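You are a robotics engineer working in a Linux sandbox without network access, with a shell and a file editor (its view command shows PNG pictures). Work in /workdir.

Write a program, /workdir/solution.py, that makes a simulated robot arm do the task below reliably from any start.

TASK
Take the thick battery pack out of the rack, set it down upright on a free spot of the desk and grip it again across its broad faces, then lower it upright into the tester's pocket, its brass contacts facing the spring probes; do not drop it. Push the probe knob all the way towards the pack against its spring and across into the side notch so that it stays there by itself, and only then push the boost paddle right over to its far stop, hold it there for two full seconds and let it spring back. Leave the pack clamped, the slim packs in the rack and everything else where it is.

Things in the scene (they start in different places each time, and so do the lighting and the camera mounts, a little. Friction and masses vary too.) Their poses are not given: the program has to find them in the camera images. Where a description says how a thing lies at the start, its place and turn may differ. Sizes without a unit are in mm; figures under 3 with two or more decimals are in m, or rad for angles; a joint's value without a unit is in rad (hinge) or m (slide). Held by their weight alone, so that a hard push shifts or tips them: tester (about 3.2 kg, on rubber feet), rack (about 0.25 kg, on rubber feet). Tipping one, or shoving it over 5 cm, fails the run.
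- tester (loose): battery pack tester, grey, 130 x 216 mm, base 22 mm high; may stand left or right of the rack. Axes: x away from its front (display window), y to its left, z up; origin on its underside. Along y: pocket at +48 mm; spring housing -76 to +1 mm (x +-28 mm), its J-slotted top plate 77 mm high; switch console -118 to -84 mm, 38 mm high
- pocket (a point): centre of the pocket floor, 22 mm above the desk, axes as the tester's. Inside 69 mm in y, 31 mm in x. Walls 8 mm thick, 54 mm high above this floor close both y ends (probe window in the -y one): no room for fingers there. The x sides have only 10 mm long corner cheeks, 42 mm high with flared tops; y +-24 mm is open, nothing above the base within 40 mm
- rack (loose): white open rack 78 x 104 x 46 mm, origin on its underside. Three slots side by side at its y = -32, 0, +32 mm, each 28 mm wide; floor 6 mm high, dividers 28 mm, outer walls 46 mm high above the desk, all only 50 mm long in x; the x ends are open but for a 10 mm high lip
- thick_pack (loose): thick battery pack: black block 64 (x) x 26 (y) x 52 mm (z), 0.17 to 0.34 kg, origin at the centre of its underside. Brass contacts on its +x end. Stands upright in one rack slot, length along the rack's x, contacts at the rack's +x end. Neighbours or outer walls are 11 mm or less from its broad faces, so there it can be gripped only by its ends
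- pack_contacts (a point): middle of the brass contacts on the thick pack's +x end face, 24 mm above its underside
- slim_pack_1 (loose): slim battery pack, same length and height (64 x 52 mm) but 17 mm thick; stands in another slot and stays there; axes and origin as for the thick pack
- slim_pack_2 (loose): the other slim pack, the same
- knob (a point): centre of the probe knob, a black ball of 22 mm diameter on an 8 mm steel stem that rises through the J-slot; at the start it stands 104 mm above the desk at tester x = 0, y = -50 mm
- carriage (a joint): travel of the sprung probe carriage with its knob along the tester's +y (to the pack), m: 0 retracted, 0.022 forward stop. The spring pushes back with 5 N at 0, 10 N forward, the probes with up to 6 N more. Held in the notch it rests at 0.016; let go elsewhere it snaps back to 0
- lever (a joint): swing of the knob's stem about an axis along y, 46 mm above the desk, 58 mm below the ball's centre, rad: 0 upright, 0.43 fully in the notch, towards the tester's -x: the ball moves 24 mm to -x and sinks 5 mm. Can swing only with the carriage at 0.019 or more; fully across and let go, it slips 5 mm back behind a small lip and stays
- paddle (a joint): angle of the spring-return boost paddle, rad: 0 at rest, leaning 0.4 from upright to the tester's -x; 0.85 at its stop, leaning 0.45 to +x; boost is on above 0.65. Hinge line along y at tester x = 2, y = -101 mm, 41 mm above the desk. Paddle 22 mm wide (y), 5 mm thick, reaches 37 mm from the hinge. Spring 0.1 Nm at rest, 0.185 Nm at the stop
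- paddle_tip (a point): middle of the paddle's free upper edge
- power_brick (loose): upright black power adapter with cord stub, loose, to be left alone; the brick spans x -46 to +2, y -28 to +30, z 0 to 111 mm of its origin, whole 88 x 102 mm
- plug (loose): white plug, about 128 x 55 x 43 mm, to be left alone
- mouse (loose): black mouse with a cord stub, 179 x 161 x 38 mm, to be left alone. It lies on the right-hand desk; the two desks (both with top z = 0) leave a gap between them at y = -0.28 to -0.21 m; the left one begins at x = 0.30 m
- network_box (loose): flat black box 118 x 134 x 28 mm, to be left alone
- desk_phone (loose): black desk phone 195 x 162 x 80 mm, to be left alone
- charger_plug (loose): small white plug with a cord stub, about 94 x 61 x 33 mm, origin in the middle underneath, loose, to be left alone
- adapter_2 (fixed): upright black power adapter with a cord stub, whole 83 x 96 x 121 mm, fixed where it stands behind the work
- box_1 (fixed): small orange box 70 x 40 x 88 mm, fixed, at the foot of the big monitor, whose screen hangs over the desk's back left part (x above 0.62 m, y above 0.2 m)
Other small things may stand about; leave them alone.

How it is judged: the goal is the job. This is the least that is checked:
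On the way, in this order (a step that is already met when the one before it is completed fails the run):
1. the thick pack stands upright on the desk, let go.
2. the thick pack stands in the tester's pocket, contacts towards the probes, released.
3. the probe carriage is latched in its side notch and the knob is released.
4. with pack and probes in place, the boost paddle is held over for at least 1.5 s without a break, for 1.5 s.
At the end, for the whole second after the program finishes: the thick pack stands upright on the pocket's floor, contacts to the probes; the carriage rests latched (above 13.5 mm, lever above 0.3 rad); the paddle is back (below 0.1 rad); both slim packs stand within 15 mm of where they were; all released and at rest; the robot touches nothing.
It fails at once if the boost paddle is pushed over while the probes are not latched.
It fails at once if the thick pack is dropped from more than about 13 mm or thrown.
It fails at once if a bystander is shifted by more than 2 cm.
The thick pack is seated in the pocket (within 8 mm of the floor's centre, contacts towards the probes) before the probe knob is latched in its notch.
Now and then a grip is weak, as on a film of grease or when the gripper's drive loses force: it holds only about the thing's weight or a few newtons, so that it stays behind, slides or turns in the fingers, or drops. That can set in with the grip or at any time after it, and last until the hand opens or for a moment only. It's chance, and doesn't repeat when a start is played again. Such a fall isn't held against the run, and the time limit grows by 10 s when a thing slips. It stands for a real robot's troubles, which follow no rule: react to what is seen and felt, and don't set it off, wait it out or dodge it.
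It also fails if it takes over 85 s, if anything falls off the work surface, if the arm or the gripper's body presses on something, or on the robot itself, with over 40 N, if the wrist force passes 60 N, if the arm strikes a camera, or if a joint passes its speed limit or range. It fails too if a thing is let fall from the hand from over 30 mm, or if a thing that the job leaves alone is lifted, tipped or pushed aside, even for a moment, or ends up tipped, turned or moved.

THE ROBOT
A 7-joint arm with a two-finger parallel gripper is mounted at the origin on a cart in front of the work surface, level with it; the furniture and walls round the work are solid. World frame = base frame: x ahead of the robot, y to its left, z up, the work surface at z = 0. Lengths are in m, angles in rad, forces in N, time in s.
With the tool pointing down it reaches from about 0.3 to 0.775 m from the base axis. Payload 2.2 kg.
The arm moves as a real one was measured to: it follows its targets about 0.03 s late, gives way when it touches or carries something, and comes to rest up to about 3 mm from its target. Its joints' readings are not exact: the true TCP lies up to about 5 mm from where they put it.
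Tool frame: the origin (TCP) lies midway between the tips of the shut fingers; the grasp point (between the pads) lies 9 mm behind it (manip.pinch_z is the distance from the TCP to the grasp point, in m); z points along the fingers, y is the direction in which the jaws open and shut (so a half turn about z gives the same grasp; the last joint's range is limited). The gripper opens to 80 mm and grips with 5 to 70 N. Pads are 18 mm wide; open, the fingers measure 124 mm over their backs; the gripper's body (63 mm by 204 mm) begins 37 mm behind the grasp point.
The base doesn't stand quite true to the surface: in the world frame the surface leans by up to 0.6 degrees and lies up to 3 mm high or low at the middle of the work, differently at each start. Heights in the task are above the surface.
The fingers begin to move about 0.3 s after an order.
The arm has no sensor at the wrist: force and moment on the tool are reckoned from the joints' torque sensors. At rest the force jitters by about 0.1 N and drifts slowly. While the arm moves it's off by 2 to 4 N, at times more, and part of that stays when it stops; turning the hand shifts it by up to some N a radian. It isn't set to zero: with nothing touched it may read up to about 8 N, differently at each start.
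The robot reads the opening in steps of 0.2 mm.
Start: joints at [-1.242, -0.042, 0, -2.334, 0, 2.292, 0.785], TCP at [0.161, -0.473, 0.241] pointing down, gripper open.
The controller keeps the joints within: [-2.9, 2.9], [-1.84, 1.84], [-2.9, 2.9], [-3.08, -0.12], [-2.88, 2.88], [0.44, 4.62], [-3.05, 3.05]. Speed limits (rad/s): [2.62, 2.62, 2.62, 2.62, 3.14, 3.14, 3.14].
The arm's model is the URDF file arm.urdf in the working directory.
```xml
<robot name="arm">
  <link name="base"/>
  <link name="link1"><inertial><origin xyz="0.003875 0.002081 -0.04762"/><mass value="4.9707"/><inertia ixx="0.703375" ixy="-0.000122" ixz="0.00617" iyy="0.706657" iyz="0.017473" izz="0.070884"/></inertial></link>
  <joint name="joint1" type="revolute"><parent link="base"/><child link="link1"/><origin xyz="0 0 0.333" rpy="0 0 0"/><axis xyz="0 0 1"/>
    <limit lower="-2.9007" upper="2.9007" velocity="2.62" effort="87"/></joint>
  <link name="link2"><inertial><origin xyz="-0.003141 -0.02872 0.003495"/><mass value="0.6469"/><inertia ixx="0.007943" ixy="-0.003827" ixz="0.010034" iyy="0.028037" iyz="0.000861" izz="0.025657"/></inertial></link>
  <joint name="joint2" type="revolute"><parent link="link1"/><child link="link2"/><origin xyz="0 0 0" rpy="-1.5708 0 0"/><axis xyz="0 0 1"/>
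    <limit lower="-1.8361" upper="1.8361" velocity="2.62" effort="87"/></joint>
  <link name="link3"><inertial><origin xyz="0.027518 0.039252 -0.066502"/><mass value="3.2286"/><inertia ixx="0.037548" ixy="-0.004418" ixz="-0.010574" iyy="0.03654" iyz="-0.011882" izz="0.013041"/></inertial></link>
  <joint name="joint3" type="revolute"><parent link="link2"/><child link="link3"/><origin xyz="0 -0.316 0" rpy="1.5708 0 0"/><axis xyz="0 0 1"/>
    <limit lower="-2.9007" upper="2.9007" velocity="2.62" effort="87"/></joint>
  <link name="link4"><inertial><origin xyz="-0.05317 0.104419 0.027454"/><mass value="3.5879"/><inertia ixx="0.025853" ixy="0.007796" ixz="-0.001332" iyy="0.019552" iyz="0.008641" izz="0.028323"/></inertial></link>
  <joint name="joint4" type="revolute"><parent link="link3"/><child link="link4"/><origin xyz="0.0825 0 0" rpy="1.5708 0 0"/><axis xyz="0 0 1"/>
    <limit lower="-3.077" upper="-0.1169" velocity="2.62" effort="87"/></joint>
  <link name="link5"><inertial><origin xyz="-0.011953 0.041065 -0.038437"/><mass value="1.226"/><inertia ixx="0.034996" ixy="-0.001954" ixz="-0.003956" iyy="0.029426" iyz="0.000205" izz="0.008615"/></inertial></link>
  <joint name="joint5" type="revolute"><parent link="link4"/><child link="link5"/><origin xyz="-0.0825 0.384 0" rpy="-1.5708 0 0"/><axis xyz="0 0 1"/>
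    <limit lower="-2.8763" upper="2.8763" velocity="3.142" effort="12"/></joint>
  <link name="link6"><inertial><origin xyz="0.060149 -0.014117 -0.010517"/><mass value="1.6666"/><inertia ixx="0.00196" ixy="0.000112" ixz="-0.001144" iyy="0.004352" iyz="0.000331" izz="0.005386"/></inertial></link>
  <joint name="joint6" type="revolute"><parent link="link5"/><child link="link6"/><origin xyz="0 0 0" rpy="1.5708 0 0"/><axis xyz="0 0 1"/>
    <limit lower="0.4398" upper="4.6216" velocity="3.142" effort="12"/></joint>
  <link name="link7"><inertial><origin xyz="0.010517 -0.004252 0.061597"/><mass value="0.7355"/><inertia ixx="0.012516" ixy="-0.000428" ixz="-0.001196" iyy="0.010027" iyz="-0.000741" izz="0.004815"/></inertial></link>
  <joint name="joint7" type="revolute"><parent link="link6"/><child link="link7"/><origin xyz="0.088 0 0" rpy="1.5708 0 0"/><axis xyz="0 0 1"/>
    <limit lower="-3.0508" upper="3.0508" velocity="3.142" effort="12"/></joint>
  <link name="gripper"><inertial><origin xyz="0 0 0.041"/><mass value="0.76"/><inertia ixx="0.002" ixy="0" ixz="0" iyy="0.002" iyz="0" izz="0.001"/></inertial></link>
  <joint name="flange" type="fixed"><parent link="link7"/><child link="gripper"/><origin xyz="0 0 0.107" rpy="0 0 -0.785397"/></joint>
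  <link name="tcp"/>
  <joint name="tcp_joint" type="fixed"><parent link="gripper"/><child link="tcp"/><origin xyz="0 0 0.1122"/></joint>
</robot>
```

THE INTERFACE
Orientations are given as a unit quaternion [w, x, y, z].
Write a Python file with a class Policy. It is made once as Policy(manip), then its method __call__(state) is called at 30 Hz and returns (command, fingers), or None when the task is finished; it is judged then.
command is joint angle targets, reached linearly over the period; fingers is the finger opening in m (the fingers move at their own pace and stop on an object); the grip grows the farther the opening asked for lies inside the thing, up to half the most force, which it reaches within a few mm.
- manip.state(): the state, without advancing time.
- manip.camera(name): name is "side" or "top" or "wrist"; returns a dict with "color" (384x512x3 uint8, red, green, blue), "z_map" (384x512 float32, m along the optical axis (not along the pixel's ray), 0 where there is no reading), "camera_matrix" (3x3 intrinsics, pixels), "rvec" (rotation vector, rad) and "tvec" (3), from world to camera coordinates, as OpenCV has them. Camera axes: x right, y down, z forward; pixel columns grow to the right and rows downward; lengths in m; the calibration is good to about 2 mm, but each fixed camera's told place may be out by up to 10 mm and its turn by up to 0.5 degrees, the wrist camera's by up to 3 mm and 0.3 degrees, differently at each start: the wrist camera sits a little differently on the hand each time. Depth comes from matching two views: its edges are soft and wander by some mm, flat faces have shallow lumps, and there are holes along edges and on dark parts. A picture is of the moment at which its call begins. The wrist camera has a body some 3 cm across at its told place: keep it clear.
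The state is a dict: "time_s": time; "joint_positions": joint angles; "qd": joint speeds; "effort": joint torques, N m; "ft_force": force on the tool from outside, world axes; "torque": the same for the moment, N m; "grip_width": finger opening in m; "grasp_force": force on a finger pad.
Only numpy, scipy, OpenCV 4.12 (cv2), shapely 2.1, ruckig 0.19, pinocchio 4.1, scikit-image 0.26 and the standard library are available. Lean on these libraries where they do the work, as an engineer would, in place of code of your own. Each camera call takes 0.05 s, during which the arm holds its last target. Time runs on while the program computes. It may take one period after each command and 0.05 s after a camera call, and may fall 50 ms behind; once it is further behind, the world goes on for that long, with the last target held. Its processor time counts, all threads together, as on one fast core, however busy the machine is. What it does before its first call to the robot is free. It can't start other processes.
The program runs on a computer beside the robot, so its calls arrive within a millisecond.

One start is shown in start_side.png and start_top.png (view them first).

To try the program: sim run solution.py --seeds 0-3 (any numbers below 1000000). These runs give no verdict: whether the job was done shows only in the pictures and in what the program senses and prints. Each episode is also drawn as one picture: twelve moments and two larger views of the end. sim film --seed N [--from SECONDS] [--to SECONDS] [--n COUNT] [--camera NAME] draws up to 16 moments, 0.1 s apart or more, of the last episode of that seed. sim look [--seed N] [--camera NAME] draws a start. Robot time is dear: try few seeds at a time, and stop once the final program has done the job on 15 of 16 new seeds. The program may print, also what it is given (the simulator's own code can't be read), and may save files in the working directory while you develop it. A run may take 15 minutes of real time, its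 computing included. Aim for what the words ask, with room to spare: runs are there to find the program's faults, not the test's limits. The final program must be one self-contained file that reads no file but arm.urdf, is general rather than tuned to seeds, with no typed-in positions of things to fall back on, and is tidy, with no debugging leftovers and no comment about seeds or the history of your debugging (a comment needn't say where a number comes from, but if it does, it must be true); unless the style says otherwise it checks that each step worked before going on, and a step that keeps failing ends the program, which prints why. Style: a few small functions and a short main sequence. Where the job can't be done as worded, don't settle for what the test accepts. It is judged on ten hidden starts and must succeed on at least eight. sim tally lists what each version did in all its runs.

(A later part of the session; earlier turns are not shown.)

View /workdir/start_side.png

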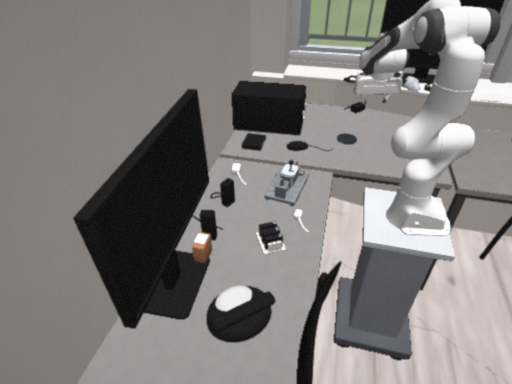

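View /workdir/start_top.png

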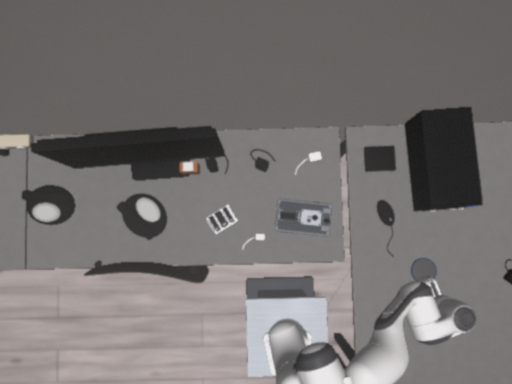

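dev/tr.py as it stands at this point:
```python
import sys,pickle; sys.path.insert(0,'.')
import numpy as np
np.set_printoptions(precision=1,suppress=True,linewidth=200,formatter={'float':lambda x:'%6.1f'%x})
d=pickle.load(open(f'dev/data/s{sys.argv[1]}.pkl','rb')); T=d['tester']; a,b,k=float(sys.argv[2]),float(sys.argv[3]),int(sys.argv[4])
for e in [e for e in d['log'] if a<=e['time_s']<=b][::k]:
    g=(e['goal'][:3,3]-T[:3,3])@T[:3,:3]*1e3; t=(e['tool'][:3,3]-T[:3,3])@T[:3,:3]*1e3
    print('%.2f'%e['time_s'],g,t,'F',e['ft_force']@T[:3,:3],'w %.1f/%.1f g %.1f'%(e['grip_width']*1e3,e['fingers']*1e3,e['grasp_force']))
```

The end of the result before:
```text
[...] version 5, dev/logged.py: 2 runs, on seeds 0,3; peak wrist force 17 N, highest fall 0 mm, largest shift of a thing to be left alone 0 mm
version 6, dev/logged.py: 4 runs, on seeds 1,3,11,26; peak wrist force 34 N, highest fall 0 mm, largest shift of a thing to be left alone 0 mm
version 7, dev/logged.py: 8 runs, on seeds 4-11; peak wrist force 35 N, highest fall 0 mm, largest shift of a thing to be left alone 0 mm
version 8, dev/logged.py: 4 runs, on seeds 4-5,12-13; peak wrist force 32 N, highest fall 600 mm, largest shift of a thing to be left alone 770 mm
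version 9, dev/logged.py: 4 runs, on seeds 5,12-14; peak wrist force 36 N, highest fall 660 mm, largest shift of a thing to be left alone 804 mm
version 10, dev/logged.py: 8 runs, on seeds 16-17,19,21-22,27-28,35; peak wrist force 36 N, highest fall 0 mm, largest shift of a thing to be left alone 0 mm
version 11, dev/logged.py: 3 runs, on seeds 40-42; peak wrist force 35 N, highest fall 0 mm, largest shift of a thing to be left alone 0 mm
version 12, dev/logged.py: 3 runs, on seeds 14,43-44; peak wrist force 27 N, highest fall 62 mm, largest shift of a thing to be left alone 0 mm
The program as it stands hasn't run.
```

```bash
cd /workdir && sed -n 275,500p solution.py
```

```bash
cd /workdir && sed -n 500,720p solution.py
```

```bash
cd /workdir && ls; cat dev/diff.py; python dev/diff.py 5 12 13 14
```

```text


def plate_correction(view, plate, white):
    """The shift and turn that put the plate's four edges on the bright-to-dark steps in the picture."""
    across, rows, steps = np.linspace(-0.003, 0.003, 31), [], []
    for normal in np.array([(1, 0, 0), (0, 1, 0), (-1, 0, 0), (0, -1, 0)]):
        tangent = np.cross([0, 0, 1], normal)
        along = np.linspace(-0.85, 0.85, 24) * (np.abs(tangent[:2]) @ PLATE_HALF)
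        grid = (np.abs(normal[:2]) @ PLATE_HALF + across[:, None]) * normal + along[:, None, None] * tangent
        profiles = view.sample(plate, grid)
        clear = (profiles[:, :5].mean(1) > 0.85 * white) & (profiles[:, -8:].min(1) < 0.8 * white)
        fall = -np.diff(profiles[clear])
        fall = np.maximum(fall - 0.5 * fall.max(1, keepdims=True), 0)
        steps += list(fall @ (across[1:] + across[:-1]) / 2 / fall.sum(1))
        rows += [(*normal[:2], -s, 1) for s in along[clear]]
    if len(rows) < 40:
        raise Failure("the outline of the tester's top plate is not clear")
    fit = optimize.least_squares(lambda c: (np.array(rows) @ c - steps) * 1e3, np.zeros(4), loss="cauchy", f_scale=0.2)
    return at(*fit.x[:2], 0, fit.x[2])


def black_faces(view, near):
    """Yields the frame (x along the longer side, z up) and size of each black upward face near a place."""
    smooth = cv2.GaussianBlur(view.points.astype(np.float32), (0, 0), 2)
    normals = np.cross(*np.gradient(smooth, axis=(0, 1)))
    black = view.black & (view.height > 0.012) & (np.linalg.norm(view.points[..., :2] - near, axis=2) < 0.2)
    labels, count = ndimage.label(black & (np.abs(normals[..., 2]) > 0.8 * np.linalg.norm(normals, axis=2)))
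    for label in 1 + np.flatnonzero(np.bincount(labels.ravel())[1:] > 400):
        core = labels == label
        points = view.points[core & view.valid]
        for _ in range(3):
            middle = points.mean(0)
            normal = np.linalg.eigh(np.cov(points.T))[1][:, 0]
            off = np.abs((points - middle) @ normal)
            points = points[off <= np.percentile(off, 85)]
        normal *= np.sign(normal[2])
        frame = at(*middle) @ turn(tilt_to(view.up if normal @ view.up > np.cos(0.05) else normal))
        frame, size = bounding_rectangle(frame, view.points[core])
        flush = (np.abs(inside(frame, view.points)) < [size[0] / 2 + 0.014, size[1] / 2 + 0.0035, 0.0025]).all(2)
        face = ndimage.binary_propagation(core & flush, mask=black & flush) & view.valid
        if face.sum() > 400:
            yield bounding_rectangle(frame, view.points[face])


def pack_poses(view, near):
    """Every pose of the thick pack that fits the size and height of a black face, the nearest to a place first."""
    poses = []
    for (face, size), axes in product(black_faces(view, near), CUBE_TURNS):
        extent = np.abs(axes[:3, :3]) @ PACK
        if np.abs(extent[:2] - size).max() < 0.0045 and view.height_of(face) > extent[2] - 0.005:
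            poses.append(face @ at(z=-extent[2] / 2) @ axes @ at(z=-PACK[2] / 2))
    return sorted(poses, key=lambda pose: np.linalg.norm(pose[:2, 3] - near))


def shows_label(view, pack):
    """Whether the pale label is where this pose puts it: on the pack's top, at the end away from the contacts."""
    spots = np.array([[(x, y, PACK[2]) for y in (-0.004, 0, 0.004)] for x in (-0.025, 0, 0.025)])
    sight = inside(pack, view.pose[:3, 3]) - spots[1, 1]
    label, *plain = view.sample(pack, spots).mean(1)
    return sight[2] > 0.25 * np.linalg.norm(sight) and label > 1.5 * max(plain) > 0


def shows_underside(view, pack):
    """Whether the face that this pose makes the underside is in view and plain all over."""
    spots = np.array([[(x, y, 0) for y in (-0.005, 0, 0.005)] for x in (-0.027, -0.022, 0, 0.022, 0.027)])
    sight, greys = inside(pack, view.pose[:3, 3]), view.sample(pack, spots)
    return -sight[2] > 0.35 * np.linalg.norm(sight) and 0 < greys.min() and greys.max() < 1.4 * np.median(greys) + 5


def pick_pose(view, poses, laid):
    """Which of the poses the pack has: told by its label, by how it was laid down, or by its plain underside."""
    for test in (lambda pose: shows_label(view, pose),
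                 lambda pose: laid is not None and np.trace(laid[:3, :3].T @ pose[:3, :3]) > 2.8,
                 lambda pose: is_fallen(pose) and shows_underside(view, pose)):
        for pose in filter(test, poses):
            return pose
    return None


def is_seated(view, seat):
    """Whether the pack stands level on the pocket's floor, the right way round."""
    x, y, z = (inside(seat, view.points[view.valid]) - PACK * UP).T
    for end in (-0.02, 0.02):
        top = z[(np.abs(x - end) < 0.006) & (np.abs(y) < 0.008) & (np.abs(z) < 0.02)]
        if len(top) < 50 or abs(np.median(top)) > 0.002:
            return False
    return shows_label(view, seat)


def find_held_pack(view, tool, held):
    """The pack's pose in the tool frame, after whatever sliding and turning between the pads since held."""
    points, grey = inside(tool, view.points[::4, ::4]), view.grey[::4, ::4]
    between = view.valid[::4, ::4] & (np.abs(points[..., 1]) < grip_width(held) / 2 - 0.005) & (points[..., 2] > -0.042)
    near = between & (pack_distance(held, points) < 0.022)
    if near.sum() < 50:
        raise Setback("the pack is not to be seen between the fingers")
    points = points[near & (grey < 1.5 * np.percentile(grey[near], 75) + 10)]

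    def moved(change):
        return at(change[0], 0, change[1]) @ turn([0, change[2], 0]) @ held

    def misfit(change):
        distance = pack_distance(moved(change), points)
        return np.r_[distance, 0.1 * change[:2]] * 1e3

    starts = [*np.outer([0, 0.012, -0.008], -tool[2, ::2][:2]), (0.012, 0.006), (-0.012, 0.006)]
    fits = [optimize.least_squares(misfit, [*start, 0], loss="cauchy", f_scale=0.5, x_scale=[1e-3, 1e-3, 0.03],
                                   max_nfev=15) for start in starts]
    across, along, angle = min(fits, key=lambda fit: fit.cost).x
    return moved([across, along, angle if abs(angle) > 0.04 else 0])  # smaller turns are within the fit's error


def grip_width(held):
    """The pack's size between the jaws."""
    return np.abs(held[1, :3]) @ PACK


def find_knob(view, tester):
    """The carriage's travel and the lever's swing, from a sphere fitted to the knob's ball."""
    local = inside(tester, view.points[view.valid & view.black])
    ball = local[box_distance(local, (-0.012, -0.039, 0.108), (0.027, 0.026, 0.012)) < 0]
    if len(ball) < 100:
        raise Failure("the wrist camera does not show the knob")
    x, y, z = optimize.least_squares(lambda c: (np.linalg.norm(ball - c, axis=1) - KNOB_RADIUS) * 1e3,
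                                     np.median(ball, axis=0) - 0.008 * UP, loss="cauchy", f_scale=0.5).x
    return y - KNOB_Y, np.arctan2(-x, z - LEVER_Z)


def is_latched(view, tester):
    travel, swing = find_knob(view, tester)
    return travel > CARRIAGE_LATCHED - 0.0025 and swing > 0.33


def find_paddle(view, tester):
    """Lean of the paddle from upright, towards the tester's +x."""
    x, y, z = (inside(tester, view.points[view.valid & view.black]) - HINGE).T
    blade = (np.abs(y) < 0.013) & (z > 0.015) & (np.hypot(x, z) < PADDLE_LENGTH + 0.003)
    if blade.sum() < 20:
        raise Failure("the wrist camera does not show the paddle")
    return np.median(np.arctan2(x[blade], z[blade]))


# ---------------------------------------------------------------- the arm

class Robot:
    """Straight tool moves, the fingers, the force on the tool and the wrist camera."""

    def __init__(self, manip):
        self.manip = manip
        self.model = pin.buildModelFromUrdf("arm.urdf")
        self.data, self.tcp = self.model.createData(), self.model.getFrameId("tcp")
        self.state = manip.state()
        self.joints = np.array(self.state["joint_positions"])
        self.goal = self.forward(self.joints)
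        self.sent, self.forces = deque([self.joints] * 2, 2), deque([self.state["ft_force"]], 3)
        self.trim, self.fingers, self.camera_error = np.zeros(7), OPEN, np.zeros(3)

    def forward(self, joints):
        pin.framesForwardKinematics(self.model, self.data, np.asarray(joints))
        return self.data.oMf[self.tcp].homogeneous.copy()

    def inverse(self, pose, joints):
        """Joint angles near joints for a tool pose, with the two roll joints near zero; None if there are none."""
        pull = np.array([0, 0, 1, 0, 0.3, 0, 0])
        for _ in range(20):
            now = self.forward(joints)
            error = np.r_[pose[:3, 3] - now[:3, 3], pin.log3(pose[:3, :3] @ now[:3, :3].T)]
            jacobian = pin.computeFrameJacobian(self.model, self.data, joints, self.tcp, pin.LOCAL_WORLD_ALIGNED)
            system = np.block([[np.diag(pull + 0.1), jacobian.T], [jacobian, -1e-9 * np.eye(6)]])
            change = np.linalg.solve(system, np.r_[-pull * joints, error])[:7]
            joints = joints + change
            if np.abs(change).max() < 1e-5:
                break
        margin = np.minimum(joints - self.model.lowerPositionLimit, self.model.upperPositionLimit - joints)
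        wrist_height = self.data.oMi[6].translation[2]
        return joints if np.abs(error).max() < 1e-4 and margin.min() > 0.02 and wrist_height > 0.12 else None

    def can_reach(self, *poses):
        joints = self.joints
        for start, end in pairwise(map(coordinates, (self.goal, *poses))):
            for between in np.linspace(start, end, 6)[1:]:
                if (joints := self.inverse(tool_pose(between), joints)) is None:
                    return False
        return True

    @property
    def tool(self):
        return self.forward(self.state["joint_positions"])

    @property
    def force(self):
        return np.mean(self.forces, axis=0)

    def step(self, goal=None, free=True):
        """One period towards goal. While the arm is slow and touches nothing, the trim works off friction and sag."""
        if goal is not None:
            joints = self.inverse(goal, self.joints)
            if joints is None:
                raise Failure("the arm cannot reach a pose on its way")
            count = int(np.max(np.abs(joints - self.joints) / self.model.velocityLimit) / (0.8 * DT)) + 1
            self.goal, targets = goal, np.linspace(self.joints, joints, count + 1)[1:]
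        for self.joints in [self.joints] if goal is None else targets:
            lag = self.sent[0] - self.state["joint_positions"]
            if np.abs(self.sent[1] - self.sent[0]).max() > 0.25 * DT:
                self.trim *= 0.9
            elif free:
                self.trim = np.clip(self.trim + 3 * DT * np.clip(lag, -0.003, 0.003), -0.006, 0.006)
            self.sent.append(self.joints)
            self.state = yield self.joints + self.trim, self.fingers
            self.forces.append(self.state["ft_force"])

    def wait(self, seconds, free=True):
        for _ in range(round(seconds / DT)):
            yield from self.step(free=free)

    def move(self, *goals, speed=0.45, until=None, free=True):
        """Straight legs with rounded corners; brakes and returns True as soon as until() holds."""
        start, legs, begin, end = coordinates(self.goal), [], 0, 0
        for way in np.diff([start, *map(coordinates, goals)], axis=0):
            length = max(np.linalg.norm(way[:3]), 0.22 * abs(way[3]), 0.4 * np.linalg.norm(way[4:]))
            if length > 1e-5:
                order, profile = ruckig.InputParameter(1), ruckig.Trajectory(1)
                order.target_position = [length]
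                order.max_velocity, order.max_acceleration, order.max_jerk = [speed], [1.0], [3.5]
                ruckig.Ruckig(1).calculate(order, profile)
                legs.append((begin, profile, way / length))
```

```text
                legs.append((begin, profile, way / length))
                end = max(end, begin + profile.duration)
                begin += max(profile.duration - 0.35, profile.duration / 2)
        time, pace, stopped = 0, 1, False
        while time < end:
            stopped = stopped or bool(until and until())
            pace -= stopped * 2.0 * DT / speed
            if pace <= 0:
                break
            time += pace * DT
            gone = sum(way * profile.at_time(np.clip(time - begin, 0, profile.duration))[0][0]
                       for begin, profile, way in legs)
            yield from self.step(tool_pose(start + gone), free)
        return stopped

    def resisted(self, direction, limit):
        """A test that holds once the force against direction has grown by limit from what it is now."""
        before = self.force
        return lambda: (before - self.force) @ direction > limit

    def push_to_stop(self, direction, stop, too_hard, lost=lambda: False):
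        """Push along direction to a stop expected with the tool at stop; True if the tool stalled there."""
        def beyond():
            return (self.tool[:3, 3] - stop[:3, 3]) @ direction

        def stalled():
            trail.append(beyond())
            return len(trail) == trail.maxlen and trail[-1] > -0.002 and trail[-1] - trail[0] < 0.00025

        far, trail = at(*direction * (0.025 - beyond())) @ self.goal, deque(maxlen=6)
        yield from self.move(far, speed=0.025, until=lambda: beyond() > -0.007 or too_hard() or lost(), free=False)
        yield from self.move(far, speed=0.010, free=False,
                             until=lambda: stalled() or beyond() > 0.003 or too_hard() or lost())
        return -0.002 < beyond() < 0.003 and not lost()

    def press_down(self, force, lost):
        """Lean on what is gripped until it takes this force, straight down."""
        before = self.force
        for _ in range(45):
            lacking = force * UP - (self.force - before)
            if np.linalg.norm(lacking) < 3 or lost():
                return
            yield from self.step(at(*-np.clip(lacking * 1.2e-4, -0.001, 0.001)) @ self.goal, free=False)

    def open(self, width):
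        self.fingers = width
        for _ in range(45):
            if abs(self.state["grip_width"] - width) < 0.003:
                return
            yield from self.step(free=False)
        raise Failure("the fingers do not reach their opening")

    def grip(self, width):
        self.fingers = width - 0.008
        for _ in range(36):
            yield from self.step(free=False)
            if self.holds(width) and self.grips_firmly:
                return
        raise Setback("the fingers did not get a firm grip")

    @property
    def grips_firmly(self):
        return self.state["grasp_force"] > 22

    def holds(self, width):
        return -0.006 < self.state["grip_width"] - width < 0.004

    def look(self):
        return View(self.manip.camera("wrist"), -self.tool[:3, :3] @ self.camera_error)


# ---------------------------------------------------------------- planning

def clearance(obstacles, tool, opening=OPEN, held=None):
    """Least distance from the obstacle points to the hand, its fingers and the pack if one is held."""
    points = inside(tool, obstacles[np.abs(obstacles[:, :2] - tool[:2, 3]).max(1) < 0.2])
    fingers = [((0, side * (opening / 2 + inset + half), z), (0.010, half, length)) for side in (-1, 1)
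               for inset, half, z, length in ((0, 0.007, -0.010, 0.010), (0.006, 0.009, -0.033, 0.013))]
    gaps = [box_distance(points, *box) for box in HAND_BOXES + fingers]
    return np.min(gaps + ([] if held is None else [pack_distance(held, points)]), initial=0.1)


def route(obstacles, start, goal, lowest, opening, held):
    """Waypoints up, across and down: as low as is clear, and bent towards the base round what is too tall."""
    first, last = coordinates(start), coordinates(goal)
    wanted = min(0.015, *(clearance(obstacles, raised(pose, 0.18)) for pose in (start, goal))) - 0.002
    options = []
    for pull in (0, 0.1, 0.2):
        corners = [first, (first + last) / 2 * [1 - pull, 1 - pull, 1, 1, 1, 1], last]
        samples = [tool_pose(c) for a, b in pairwise(corners) for c in np.linspace(a, b, 8)]
        for z in np.arange(lowest, max(lowest, 0.17) + 0.012, 0.012):
            gap = min(clearance(obstacles, raised(pose, z), opening, held) for pose in samples)
            options.append((gap, [raised(tool_pose(c), z) for c in (corners if pull else corners[::2])] + [goal]))
            if gap >= wanted:
                return options[-1][1]
    return max(options, key=lambda option: option[0])[1]


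def views_over(place, quarters=(0, 2, 1, -1)):
    """Tool poses that put the wrist camera over place, after each of these quarter turns."""
    return [place @ at(yaw=quarter * QUARTER) @ at(-0.025) @ DOWN for quarter in quarters]


def opening_for(width):
    return min(width + 0.022, OPEN)


def is_upright(pack):
    return pack[2, 2] > 0.8


def is_fallen(pack):
    return abs(pack[2, 2]) < 0.6


def footing(pack):
    """In the pack's frame: the middle of whichever face is lowest (z up), and the pack's height above it."""
    axes = np.eye(4) if is_upright(pack) else max(CUBE_TURNS, key=lambda axes: (pack @ axes)[2, 2])
    height = np.abs(axes[:3, 2]) @ PACK
    return at(z=PACK[2] / 2) @ axes @ at(z=-height / 2), height


def grips_from_above(pack, yaws=QUARTER * np.array([1, -1, 2, 0])):
    """Tool poses in the pack's frame, the straight and deep ones first."""
    foot, height = footing(pack)
    return [foot @ at(z=max(height - depth, 0.010), yaw=yaw) @ DOWN @ turn([0, lean, 0])
            for lean, depth, yaw in product((0, -0.3, 0.3), (0.026, 0.016), yaws)]


def righting_grips(pack):
    """Tool poses in a fallen pack's frame that lean halfway, so that they point down before and after it is stood up."""
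    grips = [at(z=z, yaw=yaw) @ DOWN @ turn([0, lean, 0])
             for z, yaw, lean in product((0.026, 0.034), QUARTER * np.arange(4), (-0.8, 0.8))]
    return [grip for grip in grips if (pack @ grip)[2, 2] < -0.55]


def with_room(grips, obstacles, *packs):
    """The grips that have room with the pack at each of these poses; tight ones last."""
    rooms = [min(0.008, *(clearance(obstacles, pack @ grip, opening_for(grip_width(grip.T))) for pack in packs))
             if reachable(packs[0] @ grip) else -1 for grip in grips]
    return [grips[i] for i in np.argsort(np.negative(rooms), kind="stable") if rooms[i] > -0.002]


# ---------------------------------------------------------------- the job

class Job:
    """What is known of the scene, and the steps of the job."""

    def __init__(self, robot):
        self.robot = robot
        self.map = self.obstacles = self.tester = None

    def run(self):
        try:
            rack = yield from self.survey()
            view = yield from self.load_pack(rack)
            view = yield from self.latch(view)
            yield from self.boost(view)
            print("Done: the pack is clamped and the paddle was held and is back.")
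        except Failure as failure:
            print(f"Stopped: {failure}.")

    # ---- moving and looking

    def travel(self, goal, rise=0.0, held=None, until=None):
        """Go to goal over the obstacles, rising first; True if until() stopped it."""
        robot = self.robot
        way = route(self.obstacles, robot.goal, goal, max(robot.goal[2, 3] + rise, goal[2, 3]), robot.fingers, held)
        return (yield from robot.move(*way, speed=0.45 if held is None else 0.3, until=until))

    def look_from(self, *poses):
        """A levelled picture from the first of the tool poses that has room, or else from higher up and nearer the base."""
        robot = self.robot
        nearer = [at(*(-inwards * pose[:2, 3]), 0.03) @ pose for inwards in (0, 0.08, 0.16, 0.3) for pose in poses]
        for pose in (*poses, *nearer):
            if reachable(pose) and clearance(self.obstacles, pose) > 0.005 and robot.can_reach(pose):
                robot.fingers = OPEN
                yield from self.travel(pose, 0.05 * (robot.goal[2, 3] < 0.1))
                yield from robot.wait(0.2)
                return robot.look().level()
        raise Failure("there is no room for the hand to take a picture")

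    def look_at_tester(self, y=-0.02, yaw=0.0):
        view = yield from self.look_from(self.tester @ at(-0.015, y, 0.145, yaw) @ DOWN)
        self.tester = find_tester(view, self.tester)
        return view

    def survey(self):
        """Calibrate the wrist camera, map the desk and measure the tester. Returns the rack's rough pose."""
        robot = self.robot
        robot.camera_error = camera_error(robot.look(), robot.tool, robot.state["grip_width"])
        self.map = DeskMap([View(robot.manip.camera("top")) for _ in range(2)])
        rough = self.map.find("tester", TESTER_BLOCKS, np.radians(np.arange(-180, 180, 8)))
        rack = self.map.find("rack", RACK_BLOCKS, np.radians(np.arange(-90, 90, 6)))
        self.tester, self.obstacles = rough, self.map.obstacles()
        above = rough @ at(-0.015, -0.025, 0.145, QUARTER) @ DOWN
        yield from robot.move(raised(above, 0.2), above)
        yield from self.look_at_tester(-0.025, QUARTER)
        shift = ((self.tester - rough) @ [*TESTER_MIDDLE, 1])[:2]
        self.map.corner += shift
        self.obstacles = self.map.obstacles()
        return at(*shift) @ rack

    # ---- the pack

    @property
    def seat(self):
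        """The pack's pose in the pocket."""
        return self.tester @ at(*POCKET, -QUARTER)

    def load_pack(self, rack):
        """Rack to desk to pocket, looking after every move where the pack really is."""
        pack, view = yield from self.locate_pack(rack, QUARTER, 0.105)
        has_stood = False
        for _ in range(6):
            has_stood |= pack[2, 2] > 0.99 and abs(view.height_of(pack)) < 0.003
            grip, place = self.plan(pack, view, has_stood)
            placed = yield from self.transfer(pack, view, grip, place)
            pack = self.robot.tool @ np.linalg.inv(grip)
            if np.linalg.norm((pack - self.seat)[:2, 3]) < 0.015:
                view = yield from self.look_at_tester()
```

```text
arm.urdf
dev
pics
solution.py
start_side.png
start_top.png
import sys,pickle; import numpy as np, cv2
ims=[]
for s in sys.argv[1:]:
    d=pickle.load(open(f'dev/data/s{s}.pkl','rb')); T=[c['color'] for c in d['shots'] if c['name']=='top']
    a,b=[cv2.cvtColor(t,cv2.COLOR_RGB2GRAY)[115:275,140:360] for t in (T[0],T[-1])]
    im=cv2.resize(np.dstack([b,b,a]),None,fx=2.2,fy=2.2,interpolation=cv2.INTER_CUBIC); cv2.putText(im,s,(5,25),0,.9,(0,255,255),2); ims.append(im)
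while len(ims)%4: ims.append(ims[0]*0)
cv2.imwrite('/tmp/a.png',np.vstack([np.hstack(ims[i:i+4]) for i in range(0,len(ims),4)]))
```

View /tmp/a.png

```bash
cd /workdir && ls -lt pics | head -50; sim --help; sim tally --help
```

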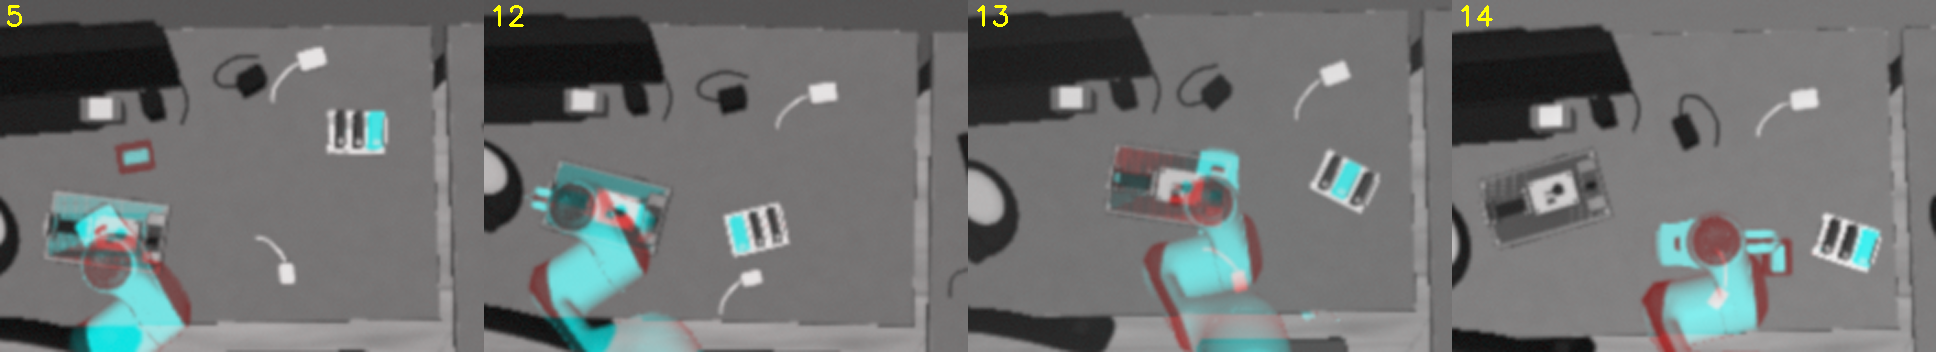

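```text
total 23104
-rw-r--r-- 1 agent agent 224003 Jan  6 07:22 part_0_14.png
-rw-r--r-- 1 agent agent 597283 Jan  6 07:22 film_97_44.png
-rw-r--r-- 1 agent agent 538822 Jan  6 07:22 film_97_43.png
-rw-r--r-- 1 agent agent 508346 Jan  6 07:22 film_97_14.png
-rw-r--r-- 1 agent agent 524939 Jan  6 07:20 film_94_42.png
-rw-r--r-- 1 agent agent 515342 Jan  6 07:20 film_94_41.png
-rw-r--r-- 1 agent agent 574976 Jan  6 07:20 film_94_40.png
-rw-r--r-- 1 agent agent 558929 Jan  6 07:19 film_91_35.png
-rw-r--r-- 1 agent agent 535985 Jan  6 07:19 film_91_28.png
-rw-r--r-- 1 agent agent 532314 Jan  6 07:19 film_91_27.png
-rw-r--r-- 1 agent agent 544686 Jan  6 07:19 film_91_22.png
-rw-r--r-- 1 agent agent 536245 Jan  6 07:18 film_91_21.png
-rw-r--r-- 1 agent agent 565030 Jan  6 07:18 film_91_19.png
-rw-r--r-- 1 agent agent 552855 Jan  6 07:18 film_91_17.png
-rw-r--r-- 1 agent agent 545974 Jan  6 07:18 film_91_16.png
-rw-r--r-- 1 agent agent 510596 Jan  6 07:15 film_83_14.png
-rw-r--r-- 1 agent agent 529378 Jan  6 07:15 film_83_13.png
-rw-r--r-- 1 agent agent 540399 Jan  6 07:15 film_83_12.png
-rw-r--r-- 1 agent agent 596058 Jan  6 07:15 film_83_5.png
-rw-r--r-- 1 agent agent 567852 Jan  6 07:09 film_79_13.png
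-rw-r--r-- 1 agent agent 526146 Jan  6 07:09 film_79_12.png
-rw-r--r-- 1 agent agent 538004 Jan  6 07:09 film_79_5.png
-rw-r--r-- 1 agent agent 548640 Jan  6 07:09 film_79_4.png
-rw-r--r-- 1 agent agent 555929 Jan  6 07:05 film_75_11.png
-rw-r--r-- 1 agent agent 528374 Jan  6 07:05 film_75_10.png
-rw-r--r-- 1 agent agent 559096 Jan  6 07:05 film_75_9.png
-rw-r--r-- 1 agent agent 544058 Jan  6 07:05 film_75_8.png
-rw-r--r-- 1 agent agent 555586 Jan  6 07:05 film_75_7.png
-rw-r--r-- 1 agent agent 535695 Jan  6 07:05 film_75_6.png
-rw-r--r-- 1 agent agent 507434 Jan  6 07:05 film_75_5.png
-rw-r--r-- 1 agent agent 531269 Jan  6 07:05 film_75_4.png
-rw-r--r-- 1 agent agent 536652 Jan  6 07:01 film_67_26.png
-rw-r--r-- 1 agent agent 550891 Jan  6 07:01 film_67_11.png
-rw-r--r-- 1 agent agent 517043 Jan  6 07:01 film_67_3.png
-rw-r--r-- 1 agent agent 554976 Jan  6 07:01 film_67_1.png
-rw-r--r-- 1 agent agent 549374 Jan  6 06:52 film_63_3.png
-rw-r--r-- 1 agent agent 527905 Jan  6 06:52 film_63_0.png
-rw-r--r-- 1 agent agent 547642 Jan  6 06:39 film_21_3.png
-rw-r--r-- 1 agent agent 573703 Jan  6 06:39 film_21_2.png
-rw-r--r-- 1 agent agent 529892 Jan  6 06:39 film_21_1.png
-rw-r--r-- 1 agent agent 496720 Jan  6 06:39 film_21_0.png
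-rw-r--r-- 1 agent agent 263490 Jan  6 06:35 look_7.png
-rw-r--r-- 1 agent agent 234288 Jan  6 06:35 look_6.png
-rw-r--r-- 1 agent agent 233871 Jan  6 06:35 look_5.png
-rw-r--r-- 1 agent agent 230719 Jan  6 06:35 look_4.png
-rw-r--r-- 1 agent agent 233665 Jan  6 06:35 look_3.png
-rw-r--r-- 1 agent agent 233115 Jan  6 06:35 look_2.png
-rw-r--r-- 1 agent agent 228396 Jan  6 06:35 look_1.png
usage: sim [-h] {run,look,film,tally} ...

positional arguments:
  {run,look,film,tally}

options:
  -h, --help            show this help message and exit
usage: sim tally [-h] [program]

positional arguments:
  program

options:
  -h, --help  show this help message and exit
```

```bash
cd /workdir && python dev/tr.py 13 8 40 1.0 | head -50; sim film --seed 13 --from 10 --to 40 --n 16 --camera side
```

View /workdir/pics/film_83_13.png

```text
picture: /workdir/pics/part_1_13.png
Traceback (most recent call last):
  File "/workdir/dev/tr.py", line 4, in <module>
    d=pickle.load(open(f'dev/data/s{sys.argv[1]}.pkl','rb')); T=d['tester']; a,b,k=float(sys.argv[2]),float(sys.argv[3]),int(sys.argv[4])
                                                                                                                         ~~~^^^^^^^^^^^^^
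ValueError: invalid literal for int() with base 10: '1.0'
```

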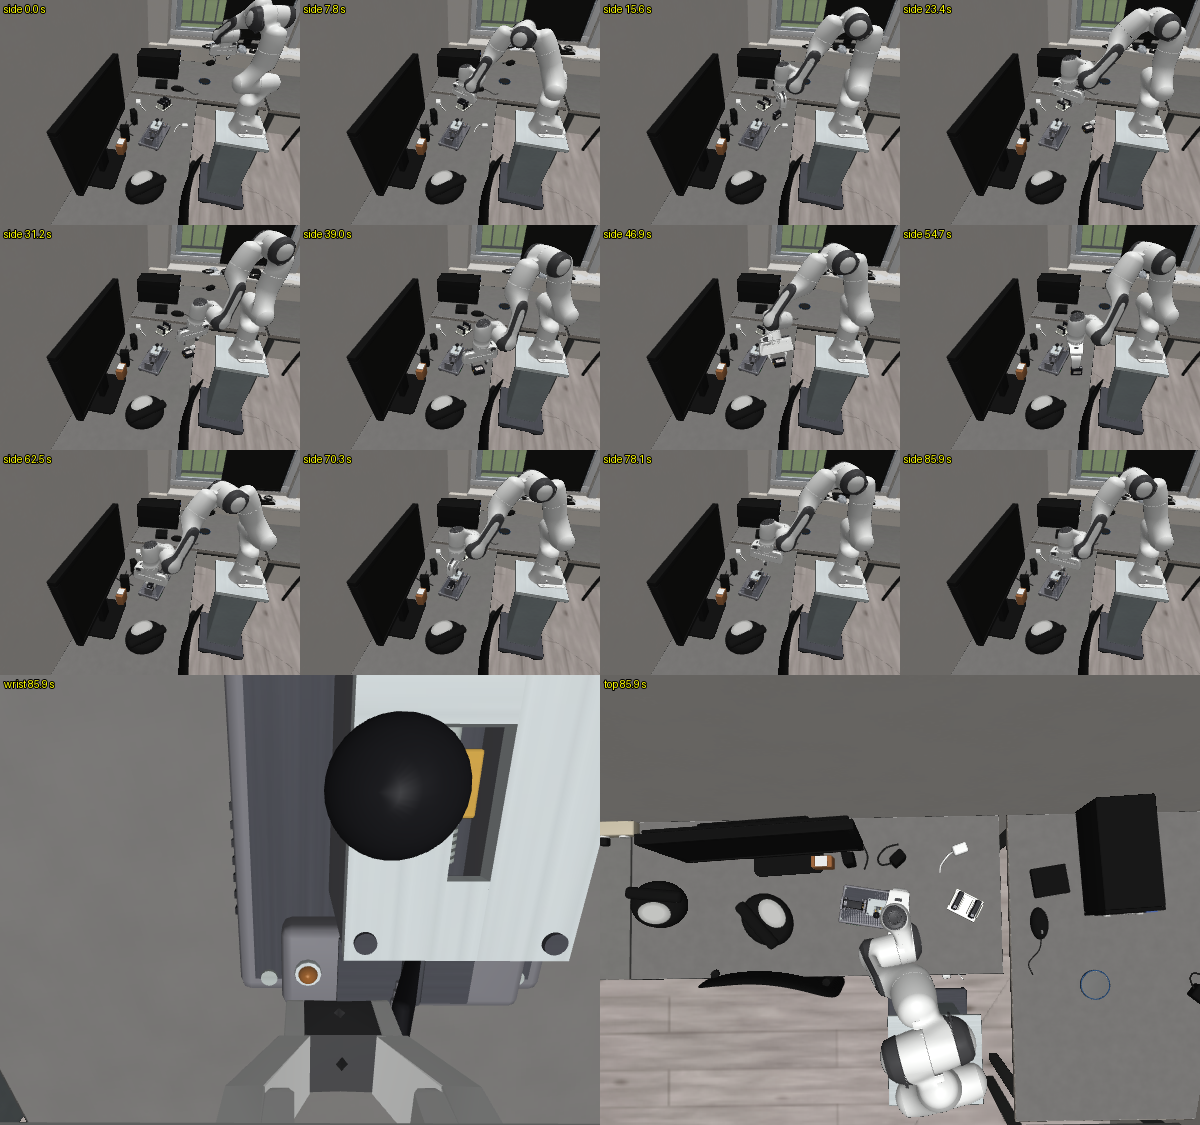

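```bash
cd /workdir && python dev/tr.py 13 13 19 5; sim film --seed 13 --from 14.5 --to 17.5 --n 16 --camera side
```

```text
13.03 [ -70.3 -234.6   26.1] [ -70.7 -234.6   28.3] F [  -1.6    3.0   -0.1] w 63.7/56.0 g 35.0
13.19 [ -70.3 -234.6   23.7] [ -70.4 -234.5   25.2] F [  -4.1    2.7    8.9] w 63.7/80.0 g 35.0
13.36 [ -70.3 -234.6   23.7] [ -69.9 -234.5   25.3] F [  -1.9    1.7    3.0] w 63.7/80.0 g 35.0
13.53 [ -70.3 -234.6   23.7] [ -69.9 -234.5   25.3] F [  -1.5    1.9    3.1] w 64.9/80.0 g 0.0
13.69 [ -70.3 -234.6   23.8] [ -69.5 -234.4   25.5] F [  -1.4    1.8    3.2] w 78.0/80.0 g 0.0
13.86 [ -70.3 -234.6   28.4] [ -69.4 -234.3   25.6] F [  -1.7    1.9    2.5] w 80.0/80.0 g 0.0
14.03 [ -70.5 -234.6   44.8] [ -68.1 -234.0   35.3] F [  -1.1    1.8    0.9] w 80.0/80.0 g 0.0
14.19 [ -70.6 -234.5   60.2] [ -68.8 -234.3   56.9] F [   0.3    2.2    2.2] w 80.0/80.0 g 0.0
14.36 [ -70.6 -234.5   63.7] [ -70.2 -234.6   64.6] F [   0.4    2.1    0.7] w 80.0/80.0 g 0.0
14.53 [ -70.7 -234.5   65.1] [ -71.0 -234.9   63.6] F [   0.6    2.8    0.2] w 80.0/80.0 g 0.0
14.69 [ -70.8 -234.5   77.3] [ -69.4 -234.8   67.9] F [   1.0    1.9   -2.2] w 80.0/80.0 g 0.0
14.86 [ -71.0 -234.5   94.7] [ -69.0 -234.4   88.0] F [  -0.7    2.0    2.2] w 80.0/80.0 g 0.0
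15.03 [ -71.4 -235.3  102.4] [ -70.7 -234.3  102.5] F [  -1.8    2.9    2.1] w 80.0/80.0 g 0.0
15.19 [ -72.4 -237.7  102.7] [ -72.4 -235.4  102.3] F [  -1.0    3.7    0.8] w 80.0/80.0 g 0.0
15.36 [ -74.2 -241.7  102.6] [ -73.2 -238.1  101.5] F [   0.2    2.4    1.4] w 80.0/80.0 g 0.0
15.53 [ -76.3 -246.6  102.6] [ -75.3 -243.3  101.6] F [   0.6    2.1    0.4] w 80.0/80.0 g 0.0
15.69 [ -78.3 -251.4  102.6] [ -77.5 -248.2  101.7] F [   2.2    2.4    1.1] w 80.0/80.0 g 0.0
15.86 [ -79.9 -255.0  102.6] [ -79.2 -252.9  101.7] F [   4.1    3.7    2.2] w 80.0/80.0 g 0.0
16.02 [ -80.7 -256.9  102.6] [ -80.2 -255.9  101.7] F [   3.8    2.2    0.9] w 80.0/80.0 g 0.0
16.19 [ -80.9 -257.3  102.6] [ -80.5 -256.9  101.7] F [   4.4    1.8    0.7] w 80.0/80.0 g 0.0
16.36 [ -80.9 -257.3  102.6] [ -80.8 -257.1  101.9] F [   4.1    1.8    0.7] w 80.0/80.0 g 0.0
16.64 [ -80.9 -257.2  102.6] [ -80.9 -257.2  102.3] F [   4.3    1.9    1.0] w 80.0/48.0 g 0.0
16.81 [ -78.5 -251.0  102.6] [ -80.7 -256.6  102.5] F [   3.9    1.5    0.2] w 80.0/48.0 g 0.0
16.98 [ -73.7 -238.7  102.2] [ -76.8 -244.4  103.8] F [   5.2    0.9    1.7] w 76.5/48.0 g 0.0
17.14 [ -71.6 -233.6   93.5] [ -72.5 -233.1   99.8] F [   5.3    3.3    1.7] w 61.0/48.0 g 0.0
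17.31 [ -71.4 -233.5   77.9] [ -72.6 -233.9   84.4] F [   3.5    3.5    1.3] w 48.7/48.0 g 0.0
17.48 [ -71.3 -233.5   70.4] [ -72.4 -234.1   69.8] F [   3.6    3.5    1.4] w 48.0/48.0 g 0.0
17.64 [ -71.3 -233.5   70.0] [ -70.3 -233.8   70.0] F [   3.9    2.6    2.6] w 48.0/48.0 g 0.0
17.81 [ -71.2 -233.5   63.4] [ -71.3 -233.8   69.3] F [   3.4    2.0    2.9] w 48.0/48.0 g 0.0
17.98 [ -71.1 -233.6   50.3] [ -72.7 -233.8   56.9] F [   2.8    2.5    3.7] w 48.0/48.0 g 0.0
18.14 [ -71.0 -233.6   36.9] [ -72.1 -234.1   41.5] F [   3.7    2.1    2.3] w 48.0/48.0 g 0.0
18.31 [ -70.9 -233.6   26.5] [ -72.0 -234.1   29.8] F [   2.9    2.7    1.4] w 48.0/48.0 g 0.0
18.48 [ -70.9 -233.6   25.2] [ -70.9 -233.8   23.9] F [   2.7    2.2    0.9] w 48.0/18.0 g 0.0
18.64 [ -70.9 -233.6   25.2] [ -70.0 -233.6   24.8] F [   3.2    2.6    1.3] w 48.0/18.0 g 0.0
18.81 [ -70.9 -233.6   25.2] [ -70.0 -233.6   24.8] F [   3.3    2.2    1.2] w 46.7/18.0 g 0.0
18.98 [ -70.9 -233.6   25.2] [ -70.0 -233.6   24.8] F [   3.3    2.3    1.2] w 32.2/18.0 g 0.0
picture: /workdir/pics/part_2_13.png
```

```bash
cd /workdir && python dev/tr.py 13 19 24 3; sim film --seed 13 --from 20.3 --to 23.3 --n 16 --camera side
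```

```text
19.01 [ -70.9 -233.6   25.2] [ -70.0 -233.6   24.8] F [   3.2    2.3    1.2] w 29.0/18.0 g 0.0
19.11 [ -70.9 -233.6   25.8] [ -70.1 -233.6   24.8] F [   3.6    2.2    0.6] w 25.8/18.0 g 35.0
19.21 [ -70.9 -233.6   29.2] [ -70.4 -233.6   24.9] F [   3.3    2.2   -2.2] w 25.8/18.0 g 35.0
19.31 [ -71.0 -233.6   34.1] [ -70.7 -233.7   27.9] F [   4.1    2.5   -2.4] w 25.8/18.0 g 35.0
19.41 [ -71.0 -233.6   36.9] [ -70.7 -233.6   34.4] F [   3.5    2.9   -1.4] w 25.8/18.0 g 35.0
19.51 [ -71.0 -233.6   37.2] [ -71.6 -233.7   38.1] F [   4.1    3.5   -0.4] w 25.8/18.0 g 35.0
19.84 [ -71.0 -233.6   37.8] [ -72.5 -233.9   36.9] F [   4.0    3.5   -1.3] w 25.8/18.0 g 35.0
19.94 [ -71.0 -233.6   41.8] [ -72.1 -233.8   37.2] F [   4.1    3.4   -1.8] w 25.8/18.0 g 35.0
20.04 [ -71.1 -233.6   52.8] [ -70.4 -233.5   41.4] F [   4.4    4.1   -3.5] w 25.8/18.0 g 35.0
20.14 [ -71.3 -233.5   70.8] [ -69.5 -233.3   54.4] F [   4.8    1.8   -2.4] w 25.8/18.0 g 35.0
20.24 [ -71.5 -233.5   92.4] [ -69.3 -233.1   76.2] F [   3.5    2.1   -2.4] w 25.8/18.0 g 35.0
20.34 [ -71.7 -233.5  114.2] [ -70.0 -233.3  100.5] F [   5.5    3.0   -0.5] w 25.8/18.0 g 35.0
20.44 [ -71.9 -233.4  132.8] [ -70.9 -233.5  122.1] F [   5.4    2.1   -0.5] w 25.8/18.0 g 35.0
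20.54 [ -71.6 -231.9  144.5] [ -72.0 -233.4  138.5] F [   4.8    1.8    0.1] w 25.8/18.0 g 35.0
20.64 [ -70.1 -225.7  149.2] [ -72.2 -231.5  147.7] F [   3.8    0.4   -0.2] w 25.8/18.0 g 35.0
20.74 [ -66.5 -211.4  150.0] [ -70.5 -223.6  149.8] F [   4.8   -1.7   -0.8] w 25.8/18.0 g 35.0
20.84 [ -60.9 -189.0  150.0] [ -66.8 -206.1  149.2] F [   3.7    0.4   -1.7] w 25.8/18.0 g 35.0
20.94 [ -54.0 -161.6  150.1] [ -60.5 -179.9  148.6] F [   4.3    1.7   -0.7] w 25.8/18.0 g 35.0
21.04 [ -46.6 -132.6  150.1] [ -53.2 -150.1  148.7] F [   3.7    1.2   -1.3] w 25.8/18.0 g 35.0
21.14 [ -39.8 -105.6  150.1] [ -45.7 -120.7  148.9] F [   4.3    3.0    1.1] w 26.3/18.0 g 0.0
21.24 [ -37.4  -95.9  150.1] [ -38.9  -95.7  149.8] F [   4.5    5.9    1.8] w 26.8/18.0 g 0.0
21.57 [ -37.4  -95.9  150.4] [ -36.6  -97.8  149.6] F [   4.8    3.4    2.6] w 18.2/18.0 g 0.0
21.67 [ -37.4  -95.9  150.6] [ -37.1  -96.5  149.6] F [   4.4    3.6    2.3] w 18.0/48.0 g 0.0
21.77 [ -37.4  -95.9  150.6] [ -37.1  -96.3  149.9] F [   4.6    3.2    2.6] w 18.0/48.0 g 0.0
21.87 [ -37.4  -95.9  150.6] [ -37.1  -96.3  149.9] F [   4.8    3.0    2.4] w 18.0/48.0 g 0.0
21.97 [ -37.4  -95.9  150.6] [ -37.1  -96.3  149.9] F [   4.7    3.0    2.6] w 18.0/48.0 g 0.0
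22.07 [ -37.4  -95.9  150.6] [ -37.1  -96.3  149.9] F [   4.6    3.2    2.6] w 24.1/48.0 g 0.0
22.17 [ -37.4  -95.9  150.6] [ -37.1  -96.3  149.9] F [   5.0    3.1    2.8] w 33.7/48.0 g 0.0
22.27 [ -37.4  -95.9  150.6] [ -37.1  -96.3  149.9] F [   4.7    3.2    2.7] w 43.5/48.0 g 0.0
22.37 [ -37.4  -95.9  151.2] [ -37.1  -96.3  150.0] F [   4.8    3.3    2.6] w 47.5/48.0 g 0.0
22.47 [ -37.4  -95.9  155.3] [ -36.8  -96.2  150.9] F [   4.8    2.7    2.2] w 48.0/48.0 g 0.0
22.57 [ -37.5  -95.9  164.3] [ -36.8  -96.1  155.8] F [   3.8    3.1    0.8] w 48.0/48.0 g 0.0
22.67 [ -37.6  -95.9  175.3] [ -36.9  -96.0  167.2] F [   4.5    2.4    0.6] w 48.0/48.0 g 0.0
22.77 [ -37.7  -95.9  184.9] [ -37.2  -96.0  180.3] F [   5.9    3.3    2.1] w 48.0/48.0 g 0.0
22.87 [ -37.8  -95.9  189.7] [ -37.7  -96.1  188.8] F [   5.8    4.6    2.9] w 48.0/48.0 g 0.0
22.97 [ -37.8  -95.9  190.6] [ -37.9  -96.1  191.0] F [   5.8    4.2    1.9] w 48.0/48.0 g 0.0
23.07 [ -37.8  -96.1  190.6] [ -38.0  -96.2  190.6] F [   5.7    4.3    1.5] w 48.0/80.0 g 0.0
23.17 [ -38.3  -98.5  190.6] [ -38.0  -96.2  190.4] F [   5.3    4.1    1.6] w 48.0/80.0 g 0.0
23.27 [ -39.7 -105.1  190.6] [ -38.3  -98.4  189.8] F [   6.4    5.5    0.9] w 48.0/80.0 g 0.0
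23.37 [ -41.3 -113.0  190.5] [ -39.2 -106.7  189.4] F [   4.9    4.2    1.7] w 49.2/80.0 g 0.0
23.47 [ -42.5 -118.8  188.2] [ -40.9 -116.7  190.0] F [   3.9    2.8    2.9] w 57.3/80.0 g 0.0
23.57 [ -42.8 -120.5  180.6] [ -43.1 -121.5  187.8] F [   4.3    2.1    3.3] w 66.9/80.0 g 0.0
23.67 [ -42.7 -120.6  168.5] [ -44.4 -121.4  179.2] F [   3.3    2.0    2.7] w 76.8/80.0 g 0.0
23.77 [ -42.5 -120.6  155.2] [ -43.9 -121.1  164.2] F [   3.8    2.8    1.0] w 79.7/80.0 g 0.0
23.87 [ -42.4 -120.6  144.4] [ -43.2 -120.9  149.0] F [   3.9    1.8    1.5] w 80.0/80.0 g 0.0
23.97 [ -42.4 -120.7  138.9] [ -42.8 -120.8  139.4] F [   2.4    2.0    0.1] w 80.0/80.0 g 0.0
picture: /workdir/pics/part_3_13.png
```

View /workdir/pics/part_3_13.png

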